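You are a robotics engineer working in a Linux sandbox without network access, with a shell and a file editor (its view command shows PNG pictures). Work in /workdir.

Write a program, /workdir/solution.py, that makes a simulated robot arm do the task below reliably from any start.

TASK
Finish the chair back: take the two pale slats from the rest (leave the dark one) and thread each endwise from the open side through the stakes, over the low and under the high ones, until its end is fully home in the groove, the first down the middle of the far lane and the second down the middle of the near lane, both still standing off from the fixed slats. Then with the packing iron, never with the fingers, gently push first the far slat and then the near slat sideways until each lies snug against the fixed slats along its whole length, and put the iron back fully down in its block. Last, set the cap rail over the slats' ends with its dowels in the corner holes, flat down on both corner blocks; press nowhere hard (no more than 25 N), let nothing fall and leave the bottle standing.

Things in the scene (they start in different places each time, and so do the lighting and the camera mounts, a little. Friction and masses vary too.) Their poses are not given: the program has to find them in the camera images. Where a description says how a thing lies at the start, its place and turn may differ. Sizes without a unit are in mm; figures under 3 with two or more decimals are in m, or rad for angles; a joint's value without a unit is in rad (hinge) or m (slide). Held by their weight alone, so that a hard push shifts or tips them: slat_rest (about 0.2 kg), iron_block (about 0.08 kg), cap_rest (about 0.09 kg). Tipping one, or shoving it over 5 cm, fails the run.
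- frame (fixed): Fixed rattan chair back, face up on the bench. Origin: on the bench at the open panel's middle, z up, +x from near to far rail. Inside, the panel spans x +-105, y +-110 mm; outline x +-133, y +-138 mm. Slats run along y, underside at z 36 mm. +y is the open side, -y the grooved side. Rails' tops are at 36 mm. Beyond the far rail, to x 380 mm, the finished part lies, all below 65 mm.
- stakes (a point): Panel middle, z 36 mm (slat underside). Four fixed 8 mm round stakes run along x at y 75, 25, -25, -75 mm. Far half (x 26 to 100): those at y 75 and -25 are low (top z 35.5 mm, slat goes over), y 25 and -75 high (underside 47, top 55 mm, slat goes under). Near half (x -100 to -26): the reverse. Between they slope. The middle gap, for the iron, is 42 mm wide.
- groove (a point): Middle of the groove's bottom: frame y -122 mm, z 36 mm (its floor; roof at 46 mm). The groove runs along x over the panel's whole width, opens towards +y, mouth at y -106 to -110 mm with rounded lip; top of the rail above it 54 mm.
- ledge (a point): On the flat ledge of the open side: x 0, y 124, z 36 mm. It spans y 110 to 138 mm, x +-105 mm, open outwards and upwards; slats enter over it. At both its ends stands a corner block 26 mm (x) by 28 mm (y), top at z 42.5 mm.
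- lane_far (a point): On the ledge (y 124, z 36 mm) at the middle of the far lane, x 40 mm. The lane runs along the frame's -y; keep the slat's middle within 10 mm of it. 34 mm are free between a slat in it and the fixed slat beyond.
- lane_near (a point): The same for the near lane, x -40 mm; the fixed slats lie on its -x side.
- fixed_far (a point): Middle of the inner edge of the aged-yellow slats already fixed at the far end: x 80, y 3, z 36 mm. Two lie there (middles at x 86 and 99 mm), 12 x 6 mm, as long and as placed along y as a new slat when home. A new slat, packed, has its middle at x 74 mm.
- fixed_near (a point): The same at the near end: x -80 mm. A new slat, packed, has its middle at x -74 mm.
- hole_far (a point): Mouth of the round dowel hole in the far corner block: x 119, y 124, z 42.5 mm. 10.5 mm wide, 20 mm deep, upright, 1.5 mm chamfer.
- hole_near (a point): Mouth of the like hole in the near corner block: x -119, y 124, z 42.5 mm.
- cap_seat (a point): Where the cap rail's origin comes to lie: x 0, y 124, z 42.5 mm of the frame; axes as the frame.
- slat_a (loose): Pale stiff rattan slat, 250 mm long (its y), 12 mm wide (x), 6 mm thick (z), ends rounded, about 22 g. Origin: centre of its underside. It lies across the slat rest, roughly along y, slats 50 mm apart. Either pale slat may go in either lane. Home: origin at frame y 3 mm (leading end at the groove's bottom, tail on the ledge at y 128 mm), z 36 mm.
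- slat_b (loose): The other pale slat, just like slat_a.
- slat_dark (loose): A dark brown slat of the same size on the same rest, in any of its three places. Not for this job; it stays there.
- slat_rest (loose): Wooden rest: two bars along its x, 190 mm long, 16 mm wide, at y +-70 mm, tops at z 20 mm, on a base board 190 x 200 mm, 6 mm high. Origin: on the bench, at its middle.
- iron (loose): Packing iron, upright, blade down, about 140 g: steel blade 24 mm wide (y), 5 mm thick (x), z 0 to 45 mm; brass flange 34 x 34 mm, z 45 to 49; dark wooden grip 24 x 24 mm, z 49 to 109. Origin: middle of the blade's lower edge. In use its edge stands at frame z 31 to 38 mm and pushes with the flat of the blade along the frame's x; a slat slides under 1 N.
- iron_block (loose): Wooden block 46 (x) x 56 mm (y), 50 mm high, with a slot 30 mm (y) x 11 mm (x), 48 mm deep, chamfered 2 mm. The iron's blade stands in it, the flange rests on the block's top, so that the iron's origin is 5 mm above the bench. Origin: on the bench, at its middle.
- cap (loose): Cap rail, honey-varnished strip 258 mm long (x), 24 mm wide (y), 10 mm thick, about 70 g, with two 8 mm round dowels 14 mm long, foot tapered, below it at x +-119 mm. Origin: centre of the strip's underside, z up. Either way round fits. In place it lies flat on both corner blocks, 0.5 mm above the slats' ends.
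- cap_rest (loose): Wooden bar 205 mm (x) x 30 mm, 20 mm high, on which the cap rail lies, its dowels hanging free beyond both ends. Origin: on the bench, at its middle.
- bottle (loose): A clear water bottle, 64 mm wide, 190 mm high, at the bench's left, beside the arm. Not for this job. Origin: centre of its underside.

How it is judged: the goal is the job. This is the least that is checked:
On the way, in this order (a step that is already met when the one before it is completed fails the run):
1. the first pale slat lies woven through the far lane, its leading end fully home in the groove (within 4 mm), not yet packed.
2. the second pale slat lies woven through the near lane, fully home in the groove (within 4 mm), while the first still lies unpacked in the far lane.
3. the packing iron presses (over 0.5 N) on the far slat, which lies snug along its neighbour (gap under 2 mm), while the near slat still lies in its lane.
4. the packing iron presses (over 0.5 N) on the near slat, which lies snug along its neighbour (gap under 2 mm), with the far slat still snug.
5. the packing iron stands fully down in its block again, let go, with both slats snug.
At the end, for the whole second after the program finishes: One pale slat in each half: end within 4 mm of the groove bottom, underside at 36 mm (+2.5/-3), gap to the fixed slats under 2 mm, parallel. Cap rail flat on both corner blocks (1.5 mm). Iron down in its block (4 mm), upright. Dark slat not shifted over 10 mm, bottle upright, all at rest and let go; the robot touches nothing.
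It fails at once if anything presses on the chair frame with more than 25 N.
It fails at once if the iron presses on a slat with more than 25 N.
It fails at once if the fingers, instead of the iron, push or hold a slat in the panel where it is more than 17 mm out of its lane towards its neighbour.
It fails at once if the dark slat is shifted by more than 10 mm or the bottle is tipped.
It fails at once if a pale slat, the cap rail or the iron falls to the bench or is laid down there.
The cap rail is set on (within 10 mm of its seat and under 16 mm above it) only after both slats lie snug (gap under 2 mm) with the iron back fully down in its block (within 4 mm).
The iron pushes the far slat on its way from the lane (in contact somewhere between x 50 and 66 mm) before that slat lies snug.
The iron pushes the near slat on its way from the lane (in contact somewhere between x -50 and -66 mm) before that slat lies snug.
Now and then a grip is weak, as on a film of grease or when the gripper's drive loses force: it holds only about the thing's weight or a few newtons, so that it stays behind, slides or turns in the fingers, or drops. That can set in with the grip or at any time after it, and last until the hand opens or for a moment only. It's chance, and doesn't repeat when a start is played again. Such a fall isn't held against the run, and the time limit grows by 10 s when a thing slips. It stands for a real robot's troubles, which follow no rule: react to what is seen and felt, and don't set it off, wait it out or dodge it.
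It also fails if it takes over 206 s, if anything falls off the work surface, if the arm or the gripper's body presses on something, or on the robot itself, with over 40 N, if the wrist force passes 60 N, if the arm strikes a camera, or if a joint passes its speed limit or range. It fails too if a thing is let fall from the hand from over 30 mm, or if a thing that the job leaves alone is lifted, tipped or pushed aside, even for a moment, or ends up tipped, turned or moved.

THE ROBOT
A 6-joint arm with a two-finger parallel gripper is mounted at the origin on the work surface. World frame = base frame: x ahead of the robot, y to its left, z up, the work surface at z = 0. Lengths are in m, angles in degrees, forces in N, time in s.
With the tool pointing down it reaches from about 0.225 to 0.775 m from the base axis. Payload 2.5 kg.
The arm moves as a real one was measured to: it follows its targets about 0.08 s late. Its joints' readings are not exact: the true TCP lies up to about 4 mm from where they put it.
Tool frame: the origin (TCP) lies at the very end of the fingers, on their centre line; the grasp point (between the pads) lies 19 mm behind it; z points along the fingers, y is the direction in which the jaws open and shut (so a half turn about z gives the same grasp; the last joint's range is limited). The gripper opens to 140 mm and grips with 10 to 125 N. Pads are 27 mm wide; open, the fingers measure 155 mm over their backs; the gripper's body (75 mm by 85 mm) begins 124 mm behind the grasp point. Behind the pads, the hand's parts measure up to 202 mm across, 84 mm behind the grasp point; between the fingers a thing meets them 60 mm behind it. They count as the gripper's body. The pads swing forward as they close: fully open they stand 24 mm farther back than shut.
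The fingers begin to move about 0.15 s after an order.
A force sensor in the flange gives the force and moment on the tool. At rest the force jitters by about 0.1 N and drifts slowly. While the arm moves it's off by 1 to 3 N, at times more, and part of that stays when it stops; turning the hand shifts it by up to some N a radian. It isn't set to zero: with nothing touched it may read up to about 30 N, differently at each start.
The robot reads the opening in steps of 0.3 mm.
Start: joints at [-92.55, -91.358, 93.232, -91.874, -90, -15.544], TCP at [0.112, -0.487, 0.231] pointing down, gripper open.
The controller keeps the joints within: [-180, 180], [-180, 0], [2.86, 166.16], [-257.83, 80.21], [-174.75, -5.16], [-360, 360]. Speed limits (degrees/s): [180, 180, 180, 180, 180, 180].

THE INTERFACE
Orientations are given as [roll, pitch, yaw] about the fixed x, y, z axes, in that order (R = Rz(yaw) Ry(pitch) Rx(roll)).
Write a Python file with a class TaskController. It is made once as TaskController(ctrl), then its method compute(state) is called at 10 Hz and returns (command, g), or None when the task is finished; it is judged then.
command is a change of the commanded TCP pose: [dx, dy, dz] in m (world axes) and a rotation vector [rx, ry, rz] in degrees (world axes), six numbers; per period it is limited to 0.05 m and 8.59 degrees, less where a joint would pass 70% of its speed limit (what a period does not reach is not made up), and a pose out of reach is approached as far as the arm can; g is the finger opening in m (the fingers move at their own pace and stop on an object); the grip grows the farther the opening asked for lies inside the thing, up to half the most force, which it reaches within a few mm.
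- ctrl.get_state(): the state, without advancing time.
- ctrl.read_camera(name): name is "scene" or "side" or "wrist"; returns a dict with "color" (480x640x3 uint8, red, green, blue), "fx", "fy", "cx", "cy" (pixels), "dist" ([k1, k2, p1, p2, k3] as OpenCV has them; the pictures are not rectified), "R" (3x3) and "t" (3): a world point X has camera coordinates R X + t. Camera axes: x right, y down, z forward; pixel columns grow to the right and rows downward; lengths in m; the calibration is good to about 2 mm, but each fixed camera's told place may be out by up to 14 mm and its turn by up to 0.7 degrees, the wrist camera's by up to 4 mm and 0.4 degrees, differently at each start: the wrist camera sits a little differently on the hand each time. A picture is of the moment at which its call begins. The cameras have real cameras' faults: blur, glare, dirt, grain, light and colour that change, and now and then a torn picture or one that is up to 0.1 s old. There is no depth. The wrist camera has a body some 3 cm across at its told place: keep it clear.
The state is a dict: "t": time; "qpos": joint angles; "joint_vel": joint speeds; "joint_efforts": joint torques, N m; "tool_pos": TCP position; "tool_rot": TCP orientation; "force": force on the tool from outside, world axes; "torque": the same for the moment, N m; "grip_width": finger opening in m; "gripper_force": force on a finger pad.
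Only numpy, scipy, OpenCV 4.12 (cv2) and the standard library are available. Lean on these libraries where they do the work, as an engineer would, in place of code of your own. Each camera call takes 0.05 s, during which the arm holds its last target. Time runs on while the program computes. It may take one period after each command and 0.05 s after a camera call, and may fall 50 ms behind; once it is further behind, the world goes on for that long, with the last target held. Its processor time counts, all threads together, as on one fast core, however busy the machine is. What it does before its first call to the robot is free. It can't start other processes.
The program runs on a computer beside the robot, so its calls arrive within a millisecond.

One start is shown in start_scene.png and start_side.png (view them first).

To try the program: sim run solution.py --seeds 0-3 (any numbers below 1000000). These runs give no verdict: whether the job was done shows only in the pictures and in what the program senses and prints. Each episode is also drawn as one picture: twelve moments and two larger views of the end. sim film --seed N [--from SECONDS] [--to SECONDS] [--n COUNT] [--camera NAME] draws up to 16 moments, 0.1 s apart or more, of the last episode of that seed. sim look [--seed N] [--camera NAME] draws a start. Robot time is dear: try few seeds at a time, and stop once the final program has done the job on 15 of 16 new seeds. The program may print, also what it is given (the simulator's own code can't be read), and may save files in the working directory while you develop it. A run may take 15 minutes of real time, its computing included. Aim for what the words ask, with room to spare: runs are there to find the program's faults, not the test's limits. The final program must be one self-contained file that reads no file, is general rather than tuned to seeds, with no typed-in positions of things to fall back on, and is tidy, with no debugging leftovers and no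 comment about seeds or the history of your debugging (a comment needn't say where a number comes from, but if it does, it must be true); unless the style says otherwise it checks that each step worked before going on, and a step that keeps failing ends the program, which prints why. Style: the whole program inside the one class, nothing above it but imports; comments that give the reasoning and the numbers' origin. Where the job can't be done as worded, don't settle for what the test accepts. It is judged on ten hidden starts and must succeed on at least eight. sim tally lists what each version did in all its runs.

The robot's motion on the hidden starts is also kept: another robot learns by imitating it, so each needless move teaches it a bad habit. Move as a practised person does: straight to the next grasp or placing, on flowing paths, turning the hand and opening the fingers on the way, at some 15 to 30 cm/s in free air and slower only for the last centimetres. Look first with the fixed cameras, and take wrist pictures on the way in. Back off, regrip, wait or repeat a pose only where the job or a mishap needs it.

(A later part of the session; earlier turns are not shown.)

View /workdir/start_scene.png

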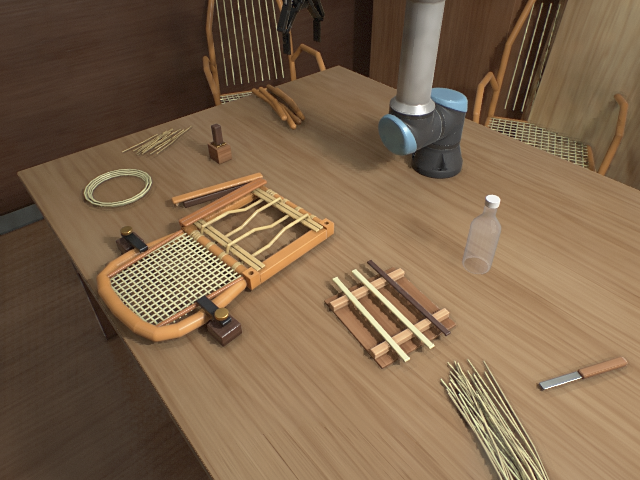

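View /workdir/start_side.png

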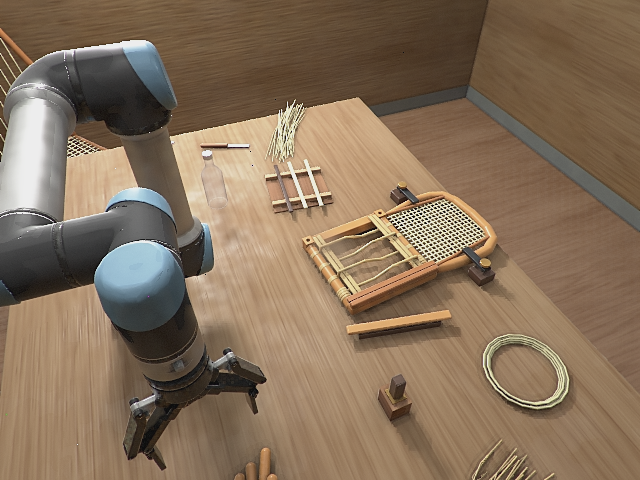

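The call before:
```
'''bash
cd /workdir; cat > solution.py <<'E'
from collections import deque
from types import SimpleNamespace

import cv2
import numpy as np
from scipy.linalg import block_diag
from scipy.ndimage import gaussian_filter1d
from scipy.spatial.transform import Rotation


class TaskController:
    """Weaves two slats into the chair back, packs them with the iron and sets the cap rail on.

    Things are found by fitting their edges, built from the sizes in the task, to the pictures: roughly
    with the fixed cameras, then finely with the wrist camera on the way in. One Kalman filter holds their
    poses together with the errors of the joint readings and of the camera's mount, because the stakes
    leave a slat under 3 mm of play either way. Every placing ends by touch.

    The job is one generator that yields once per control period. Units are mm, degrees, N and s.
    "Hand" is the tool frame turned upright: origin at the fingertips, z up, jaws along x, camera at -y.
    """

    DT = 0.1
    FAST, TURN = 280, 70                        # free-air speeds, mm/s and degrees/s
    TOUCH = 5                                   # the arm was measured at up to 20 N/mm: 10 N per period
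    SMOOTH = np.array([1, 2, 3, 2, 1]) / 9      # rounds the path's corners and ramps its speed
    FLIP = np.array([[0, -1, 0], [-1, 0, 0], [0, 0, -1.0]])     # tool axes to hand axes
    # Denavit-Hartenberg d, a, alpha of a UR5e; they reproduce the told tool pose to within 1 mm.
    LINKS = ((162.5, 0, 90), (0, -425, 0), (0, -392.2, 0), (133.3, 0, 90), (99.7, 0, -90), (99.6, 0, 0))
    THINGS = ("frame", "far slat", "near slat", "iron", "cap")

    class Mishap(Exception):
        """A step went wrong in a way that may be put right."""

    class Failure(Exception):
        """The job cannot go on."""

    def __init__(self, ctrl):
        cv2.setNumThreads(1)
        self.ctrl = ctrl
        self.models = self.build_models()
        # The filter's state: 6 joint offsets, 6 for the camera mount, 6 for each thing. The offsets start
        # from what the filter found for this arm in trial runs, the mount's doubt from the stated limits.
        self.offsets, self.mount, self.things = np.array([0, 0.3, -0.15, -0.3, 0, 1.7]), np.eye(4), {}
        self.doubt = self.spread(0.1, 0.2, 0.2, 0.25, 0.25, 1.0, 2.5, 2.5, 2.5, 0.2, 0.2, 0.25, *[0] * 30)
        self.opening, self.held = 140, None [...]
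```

```text
seed 9: ran (48.9 s, 0.55 s of it while the program computed)
  peaks (forces smoothed over 0.04 s; joint_speed as a share of its limit): {'wrist_N': 13.48, 'joint_speed': 0.31}
  printed:
    KEY 518425
      rel far slat [39.97  3.59 36.76  0.04  0.01  0.01]
      rel near slat [-40.03   3.46  36.81   0.02   0.     0.  ]
      rel iron [-108.81 -387.23    4.87   -0.03    0.02   27.94]
      rel cap [ -0.06 124.01  42.16   0.     0.01  -0.  ]
    47.6 s: the chair back is finished
    offsets [ 0.05  0.34 -0.1  -0.43  0.12  1.58] mount [ 2.3   0.16  0.46  0.11 -0.07 -0.11]
seed 10: ran (51.19 s, 0.44 s of it while the program computed)
  peaks (forces smoothed over 0.04 s; joint_speed as a share of its limit): {'wrist_N': 13.29, 'joint_speed': 0.35}
  printed:
    KEY 962029
      rel far slat [39.97  2.72 36.64  0.07  0.01  0.02]
      rel near slat [-40.03   2.34  36.74   0.03   0.01   0.01]
      rel iron [ -54.41 -377.32    4.86   -0.01   -0.01   -2.84]
      rel cap [ -0.11 123.87  42.21  -0.01   0.01  -0.  ]
    49.9 s: the chair back is finished
    offsets [ 0.07  0.34 -0.15 -0.27  0.02  1.72] mount [-2.29 -2.33  3.3  -0.07  0.12 -0.19]
seed 11: ran (50.23 s, 0.58 s of it while the program computed)
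  peaks (forces smoothed over 0.04 s; joint_speed as a share of its limit): {'wrist_N': 15.76, 'joint_speed': 0.31}
  printed:
    KEY 659559
      rel far slat [39.98  3.09 36.76  0.05  0.    0.01]
      rel near slat [-40.03   2.45  36.73   0.05   0.     0.01]
      rel iron [ -86.75 -385.81    4.9    -0.03   -0.     23.88]
      rel cap [ -0.04 124.    42.14  -0.    -0.     0.  ]
    48.9 s: the chair back is finished
    offsets [ 0.06  0.36 -0.19 -0.39 -0.07  1.8 ] mount [ 2.26 -3.08  2.5  -0.02 -0.18 -0.06]
seed 12: ran (58.2 s, 0.9 s of it while the program computed)
  peaks (forces smoothed over 0.04 s; joint_speed as a share of its limit): {'wrist_N': 15.71, 'joint_speed': 0.43}
  printed:
    KEY 963192
      rel far slat [39.97  2.92 36.8   0.03  0.    0.  ]
    16.6 s: the grip on the near slat weakened
      rel near slat [-40.03   2.56  36.73   0.06   0.     0.01]
      rel iron [  -1.18 -413.08    4.93   -0.01   -0.04  -24.98]
      rel cap [ -0.02 123.96  42.28  -0.01  -0.     0.  ]
    56.9 s: the chair back is finished
    offsets [ 0.04  0.45 -0.32 -0.33 -0.2   1.71] mount [-0.02  1.47 -1.54  0.01  0.1  -0.06]
seed 9 drawn, picture: /workdir/pics/film_40_9.png
seed 10 drawn, picture: /workdir/pics/film_40_10.png
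seed 11 drawn, picture: /workdir/pics/film_40_11.png
seed 12 drawn, picture: /workdir/pics/film_40_12.png
4 run
 12.30 touch weave:129 [39.97  3.59 36.76  0.04  0.01  0.01]
 21.90 touch weave:129 [-40.03   3.46  36.81   0.02   0.     0.  ]
 31.20 touch pack:151 [65.92  0.05 33.79  0.01  0.07 -0.  ]
 34.05 touch pack:151 [-65.93   0.05  34.1    0.01  -0.07   0.  ]
 46.60 touch fit_cap:197 [ -0.06 124.01  42.16   0.     0.01  -0.  ]
 13.39 touch weave:129 [39.97  2.72 36.64  0.07  0.01  0.02]
 23.94 touch weave:129 [-40.03   2.34  36.74   0.03   0.01   0.01]
 33.09 touch pack:151 [66.62  0.05 33.77  0.01  0.06 -0.  ]
 35.84 touch pack:151 [-65.26   0.04  34.11   0.01  -0.07   0.  ]
 48.89 touch fit_cap:197 [ -0.11 123.87  42.21  -0.01   0.01  -0.  ]
 12.93 touch weave:129 [39.98  3.09 36.76  0.05  0.    0.01]
 22.98 touch weave:129 [-40.03   2.45  36.73   0.05   0.     0.01]
 32.38 touch pack:151 [66.33  0.05 33.65  0.01  0.1  -0.  ]
 35.13 touch pack:151 [-65.51   0.03  34.01   0.01  -0.03   0.  ]
 47.93 touch fit_cap:197 [ -0.04 124.    42.14  -0.    -0.     0.  ]
 12.52 touch weave:129 [39.97  2.92 36.8   0.03  0.    0.  ]
 30.40 touch weave:129 [-40.03   2.56  36.73   0.06   0.     0.01]
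 39.80 touch pack:151 [64.96  0.08 33.64  0.01  0.1   0.  ]
 42.85 touch pack:151 [-67.17  -0.01  34.15   0.    -0.08  -0.  ]
 55.90 touch fit_cap:197 [ -0.02 123.96  42.28  -0.01  -0.     0.  ]
  6.75 inhand far slat {} px 1.4 sup 1.00 n 18 [0.14 0.   4.42 0.05 0.   0.01]
  7.40 inhand far slat {} px 0.5 sup 0.74 n 14 [0.06 1.32 2.1  1.21 0.   0.  ]
  7.75 inhand far slat {} px 0.4 sup 0.63 n 12 [ 0.07 -0.02  1.39  0.86  0.    0.  ]
  8.10 inhand far slat {} px 0.1 sup 1.00 n 18 [ 0.04  0.   -0.06  0.44  0.    0.02]
  8.45 inhand far slat {} px 0.1 sup 0.78 n 14 [ 0.02  0.   -0.38  0.1   0.    0.03]
  8.80 inhand far slat {} px 0.3 sup 0.95 n 18 [ 0.1  -1.92  0.66  0.8   0.    0.02]
  9.15 inhand far slat {} px 0.2 sup 0.79 n 15 [ 0.08 -1.85  0.46  0.68  0.    0.  ]
  9.50 inhand far slat {} px 0.9 sup 0.89 n 16 [ 0.01 -0.02 -0.44  1.4   0.    0.  ]
  9.85 inhand far slat {} px 0.7 sup 0.89 n 16 [-0.01 -0.   -1.05  0.77 -0.    0.01]
 10.20 inhand far slat {} px 0.6 sup 0.89 n 16 [-0.03 -0.   -2.32  0.05 -0.    0.03]
 10.55 inhand far slat {} px 1.0 sup 0.89 n 16 [-0.01 -0.01 -1.3   1.25 -0.    0.02]
 11.20 inhand far slat {} px 0.8 sup 0.72 n 13 [-0.   -0.01 -0.97  1.08 -0.    0.02]
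 11.85 inhand far slat {} px 0.6 sup 0.83 n 15 [-0.01  0.   -1.3   0.64 -0.    0.03]
 16.10 inhand near slat {} px 0.7 sup 1.00 n 18 [ 0.09 -0.01  2.28  0.53  0.    0.02]
 16.75 inhand near slat {} px 0.3 sup 0.78 n 14 [ 0.09 -1.38  0.88  0.68  0.    0.02]
 17.10 inhand near slat {} px 0.3 sup 0.83 n 15 [ 0.05 -0.03  1.11  0.99  0.    0.  ]
 17.45 inhand near slat {} px 0.4 sup 0.67 n 12 [ 0.06 -0.02  1.29  0.73  0.   -0.  ]
 17.80 inhand near slat {} px 0.4 sup 0.89 n 16 [ 0.05 -0.02  1.31  0.59  0.   -0.01]
 18.15 inhand near slat {} px 0.3 sup 0.89 n 16 [ 0.05 -0.02  1.    0.78  0.    0.01]
 18.50 inhand near slat {} px 0.3 sup 0.78 n 14 [ 0.06 -0.01  1.06  0.51  0.   -0.  ]
 18.85 inhand near slat {} px 0.3 sup 0.72 n 13 [ 0.05 -0.02  1.14  0.81  0.   -0.  ]
 19.20 inhand near slat {} px 0.7 sup 0.84 n 16 [ 0.09 -0.03  2.32  0.78  0.   -0.  ]
 19.55 inhand near slat {} px 0.3 sup 0.72 n 13 [ 0.05 -0.03  0.75  1.08  0.    0.  ]
 19.90 inhand near slat {} px 0.2 sup 0.94 n 17 [ 0.01  0.01 -0.91  0.03 -0.    0.02]
 20.25 inhand near slat {} px 0.3 sup 0.94 n 17 [ 0.02  0.   -0.5   0.48 -0.    0.02]
 20.90 inhand near slat {} px 0.1 sup 0.89 n 16 [ 0.03 -0.    0.23  0.37  0.    0.01]
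 21.55 inhand near slat {} px 0.2 sup 0.72 n 13 [0.05 0.   0.46 0.47 0.   0.02]
 26.75 inhand iron {} px 2.1 sup 0.44 n 7 [-0.04  0.25 -2.22  0.4   0.   -0.  ]
 27.40 inhand iron {} px 4.1 sup 0.31 n 5 [-0.05 -1.01 -3.12 -0.7   0.    0.  ]
 28.05 inhand iron {} px 8.6 sup 0.64 n 9 [ 0.03  2.45  1.12  8.11  0.   -0.  ]
 28.70 inhand iron {} px 1.0 sup 0.38 n 6 [-0.01 -0.07 -0.44  0.4  -0.    0.  ]
 29.35 inhand iron {} px 5.4 sup 0.25 n 4 [-0.04 -1.92 -2.79 -2.37  0.    0.  ]
 30.00 inhand iron {} px 1.8 sup 0.31 n 5 [-0.06  0.1  -2.77 -2.04  0.   -0.  ]
 30.65 inhand iron {} px 4.9 sup 0.38 n 6 [-0.05 -1.09 -2.67 -4.5   0.   -0.  ]
 31.30 inhand iron {} px 5.2 sup 0.38 n 6 [ 0.01 -2.05  0.14 -3.93 -0.    0.  ]
 31.95 inhand iron {} px 4.2 sup 0.44 n 7 [-0.02  0.2  -1.54  2.68  0.   -0.  ]
 32.60 inhand iron {} px 4.6 sup 0.38 n 6 [ 0.04 -1.01  1.07  2.98 -0.    0.  ]
 33.25 inhand iron {} px 3.7 sup 0.38 n 6 [-0.01  0.07 -0.9   2.59 -0.    0.  ]
 33.90 inhand iron {} px 3.8 sup 0.38 n 6 [-0.   -0.16 -0.65  2.45 -0.    0.  ]
 34.55 inhand iron {} px 4.0 sup 0.38 n 6 [-0.01  0.21 -0.77  3.15 -0.    0.  ]
 35.20 inhand iron {} px 6.9 sup 0.57 n 8 [ 0.04  1.94  2.43  5.39 -0.    0.  ]
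 35.85 inhand iron {} px 0.8 sup 0.31 n 5 [-0.    0.24 -0.27  0.87  0.   -0.  ]
 36.50 inhand iron {} px 2.3 sup 0.38 n 6 [-0.04  1.33 -1.5   1.43  0.   -0.01]
 41.65 inhand cap {} px 1.4 sup 0.72 n 18 [ 0.13  1.04  1.57 -0.12 -0.    0.03]
 42.00 inhand cap {} px 0.4 sup 0.68 n 17 [ 0.09 -0.08  0.54  0.6  -0.    0.03]
 42.35 inhand cap {} px 2.6 sup 0.76 n 19 [ 0.32  0.34  3.67 -0.34  0.    0.09]
 42.70 inhand cap {} px 4.0 sup 0.83 n 20 [ 0.33  1.17  4.15 -1.9   0.    0.11]
 43.05 inhand cap {} px 4.2 sup 0.79 n 19 [ 0.28  1.18  3.93 -2.64  0.    0.08]
 43.40 inhand cap {} px 4.6 sup 0.50 n 12 [ 0.35  0.43  5.54 -2.05  0.    0.1 ]
 43.75 inhand cap {} px 9.6 sup 0.56 n 14 [ 0.34 -1.57  5.1  -2.54  0.    0.1 ]
 44.10 inhand cap {} px 11.2 sup 0.67 n 16 [ 0.37  4.3   8.94 -8.57  0.01  0.08]
 44.75 inhand cap {} px 1.5 sup 0.72 n 18 [ 0.23 -0.75  2.56  1.68 -0.    0.08]
  6.99 inhand far slat {} px 0.3 sup 1.00 n 18 [-0.   -0.02 -1.15 -0.82  0.    0.02]
  7.64 inhand far slat {} px 0.4 sup 1.00 n 18 [-0.   -0.   -0.64  0.33 -0.   -0.  ]
  8.29 inhand far slat {} px 0.5 sup 0.95 n 18 [-0.   -0.01 -0.3   0.77 -0.    0.01]
  8.64 inhand far slat {} px 1.0 sup 0.95 n 18 [-0.01 -0.02 -0.65  1.3  -0.   -0.  ]
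  8.99 inhand far slat {} px 0.9 sup 0.95 n 18 [-0.02 -0.02 -0.83  1.16 -0.    0.01]
  9.34 inhand far slat {} px 1.0 sup 0.95 n 18 [-0.01 -0.03 -0.53  1.43 -0.    0.01]
  9.69 inhand far slat {} px 1.0 sup 0.95 n 18 [-0.   -0.04 -0.19  1.61 -0.    0.  ]
 10.04 inhand far slat {} px 1.2 sup 0.95 n 19 [ 0.01 -0.06 -0.    1.94 -0.    0.01]
 10.39 inhand far slat {} px 1.3 sup 0.90 n 18 [-0.02 -0.04 -0.66  1.76 -0.    0.  ]
 10.74 inhand far slat {} px 1.0 sup 0.95 n 18 [-0.   -0.03 -0.14  1.52  0.   -0.01]
 11.09 inhand far slat {} px 1.0 sup 1.00 n 19 [ 0.   -0.04  0.02  1.53  0.   -0.01]
 11.44 inhand far slat {} px 1.0 sup 1.00 n 19 [-0.01 -0.03 -0.43  1.37 -0.    0.  ]
 12.09 inhand far slat {} px 1.1 sup 1.00 n 19 [-0.   -0.05 -0.04  1.77 -0.    0.  ]
 12.74 inhand far slat {} px 1.0 sup 1.00 n 19 [ 0.   -0.04 -0.04  1.6  -0.    0.  ]
 17.74 inhand near slat {} px 0.4 sup 1.00 n 18 [-0.01 -0.03 -1.78 -0.85  0.    0.01]
 18.39 inhand near slat {} px 0.2 sup 1.00 n 18 [-0.   -0.01 -1.   -0.17 -0.   -0.  ]
 18.94 inhand near slat {} px 0.4 sup 0.94 n 17 [ 0.05 -0.05  1.74  1.53  0.   -0.  ]
 19.29 inhand near slat {} px 0.7 sup 1.00 n 18 [ 0.01 -0.02  0.04  1.15 -0.    0.  ]
 19.64 inhand near slat {} px 0.8 sup 0.89 n 16 [ 0.   -0.02 -0.37  1.15 -0.    0.01]
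 19.99 inhand near slat {} px 0.8 sup 0.89 n 16 [ 0.01 -0.02 -0.2   1.24 -0.    0.01]
 20.34 inhand near slat {} px 0.7 sup 0.94 n 17 [ 0.01 -0.02 -0.08  1.19 -0.    0.01]
 20.69 inhand near slat {} px 0.7 sup 0.94 n 17 [ 0.01 -0.02 -0.34  1.08 -0.    0.02]
 21.04 inhand near slat {} px 0.7 sup 0.89 n 16 [ 0.01 -0.02 -0.13  1.12 -0.    0.  ]
 21.39 inhand near slat {} px 0.7 sup 0.89 n 16 [ 0.02 -0.02  0.16  1.19  0.   -0.  ]
 21.74 inhand near slat {} px 0.7 sup 0.94 n 17 [ 0.02 -0.02  0.11  1.19 -0.    0.  ]
 22.09 inhand near slat {} px 0.8 sup 1.00 n 19 [ 0.03 -0.05  0.66  1.68  0.    0.  ]
 22.74 inhand near slat {} px 0.7 sup 1.00 n 18 [ 0.02 -0.04  0.58  1.54  0.    0.  ]
 23.39 inhand near slat {} px 0.8 sup 1.00 n 19 [ 0.03 -0.05  0.79  1.77  0.    0.  ]
 28.54 inhand iron {} px 7.9 sup 0.94 n 15 [-0.07 -1.04 -4.03  1.74  0.   -0.01]
 29.19 inhand iron {} px 4.1 sup 0.60 n 9 [-0.01 -0.11  1.04 -3.13  0.   -0.  ]
 29.84 inhand iron {} px 1.8 sup 0.62 n 10 [-0.01 -0.34 -0.92 -1.85  0.   -0.  ]
 30.49 inhand iron {} px 2.3 sup 0.56 n 9 [-0.   -0.67  0.04 -2.49  0.   -0.  ]
 31.14 inhand iron {} px 3.8 sup 0.31 n 5 [-0.01  2.14 -1.13  1.36 -0.    0.01]
 31.79 inhand iron {} px 3.8 sup 0.31 n 5 [ 0.02 -0.28  0.61 -3.52 -0.    0.  ]
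 32.44 inhand iron {} px 4.8 sup 0.47 n 8 [-0.03 -0.99 -0.29 -6.39  0.   -0.  ]
 33.09 inhand iron {} px 8.5 sup 0.50 n 9 [ 0.06 -3.22  2.51 -8.37 -0.    0.  ]
 33.74 inhand iron {} px 4.6 sup 0.44 n 7 [ 0.    2.22 -0.57  2.18 -0.    0.  ]
 34.39 inhand iron {} px 5.8 sup 0.61 n 11 [ 0.01 -2.41  1.07 -4.39  0.   -0.  ]
 35.04 inhand iron {} px 2.3 sup 0.62 n 10 [ 0.03 -1.38  2.09 -1.53 -0.    0.  ]
 35.69 inhand iron {} px 3.2 sup 0.62 n 10 [ 0.04 -1.62  1.44 -2.12 -0.    0.  ]
 36.34 inhand iron {} px 3.6 sup 0.50 n 8 [ 0.03 -1.57  1.39 -2.92 -0.    0.  ]
 36.99 inhand iron {} px 2.9 sup 0.50 n 8 [-0.02  0.32 -1.64 -3.44 -0.    0.  ]
 37.64 inhand iron {} px 2.7 sup 0.56 n 9 [-0.05  0.42 -2.15 -3.49  0.    0.  ]
 38.29 inhand iron {} px 1.3 sup 0.62 n 10 [ 0.03 -0.95  1.55 -0.52 -0.    0.  ]
 43.94 inhand cap {} px 1.8 sup 0.92 n 22 [ 0.19  0.32  4.37  0.31 -0.    0.02]
 44.29 inhand cap {} px 0.7 sup 0.92 n 22 [ 0.15  0.06  0.66 -0.    0.    0.03]
 44.64 inhand cap {} px 2.2 sup 0.83 n 20 [ 0.15  1.15  1.83 -1.34  0.    0.04]
 44.99 inhand cap {} px 4.0 sup 0.83 n 20 [ 0.25  1.02  3.47 -2.4   0.    0.06]
 45.34 inhand cap {} px 4.2 sup 0.62 n 15 [ 0.05  0.64 -3.09 -6.39  0.    0.05]
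 45.69 inhand cap {} px 4.9 sup 0.74 n 17 [ 0.28  2.17  3.5  -3.16  0.    0.08]
 46.04 inhand cap {} px 4.4 sup 0.70 n 16 [ 0.27  2.18  2.5  -3.02  0.    0.1 ]
 46.39 inhand cap {} px 6.2 sup 0.83 n 19 [ 0.28  3.29  5.95 -3.59  0.    0.07]
 47.04 inhand cap {} px 0.6 sup 0.58 n 14 [ 0.17 -0.47 -0.01  0.5   0.    0.08]

real	1m30.055s
user	0m0.032s
sys	0m0.023s
```

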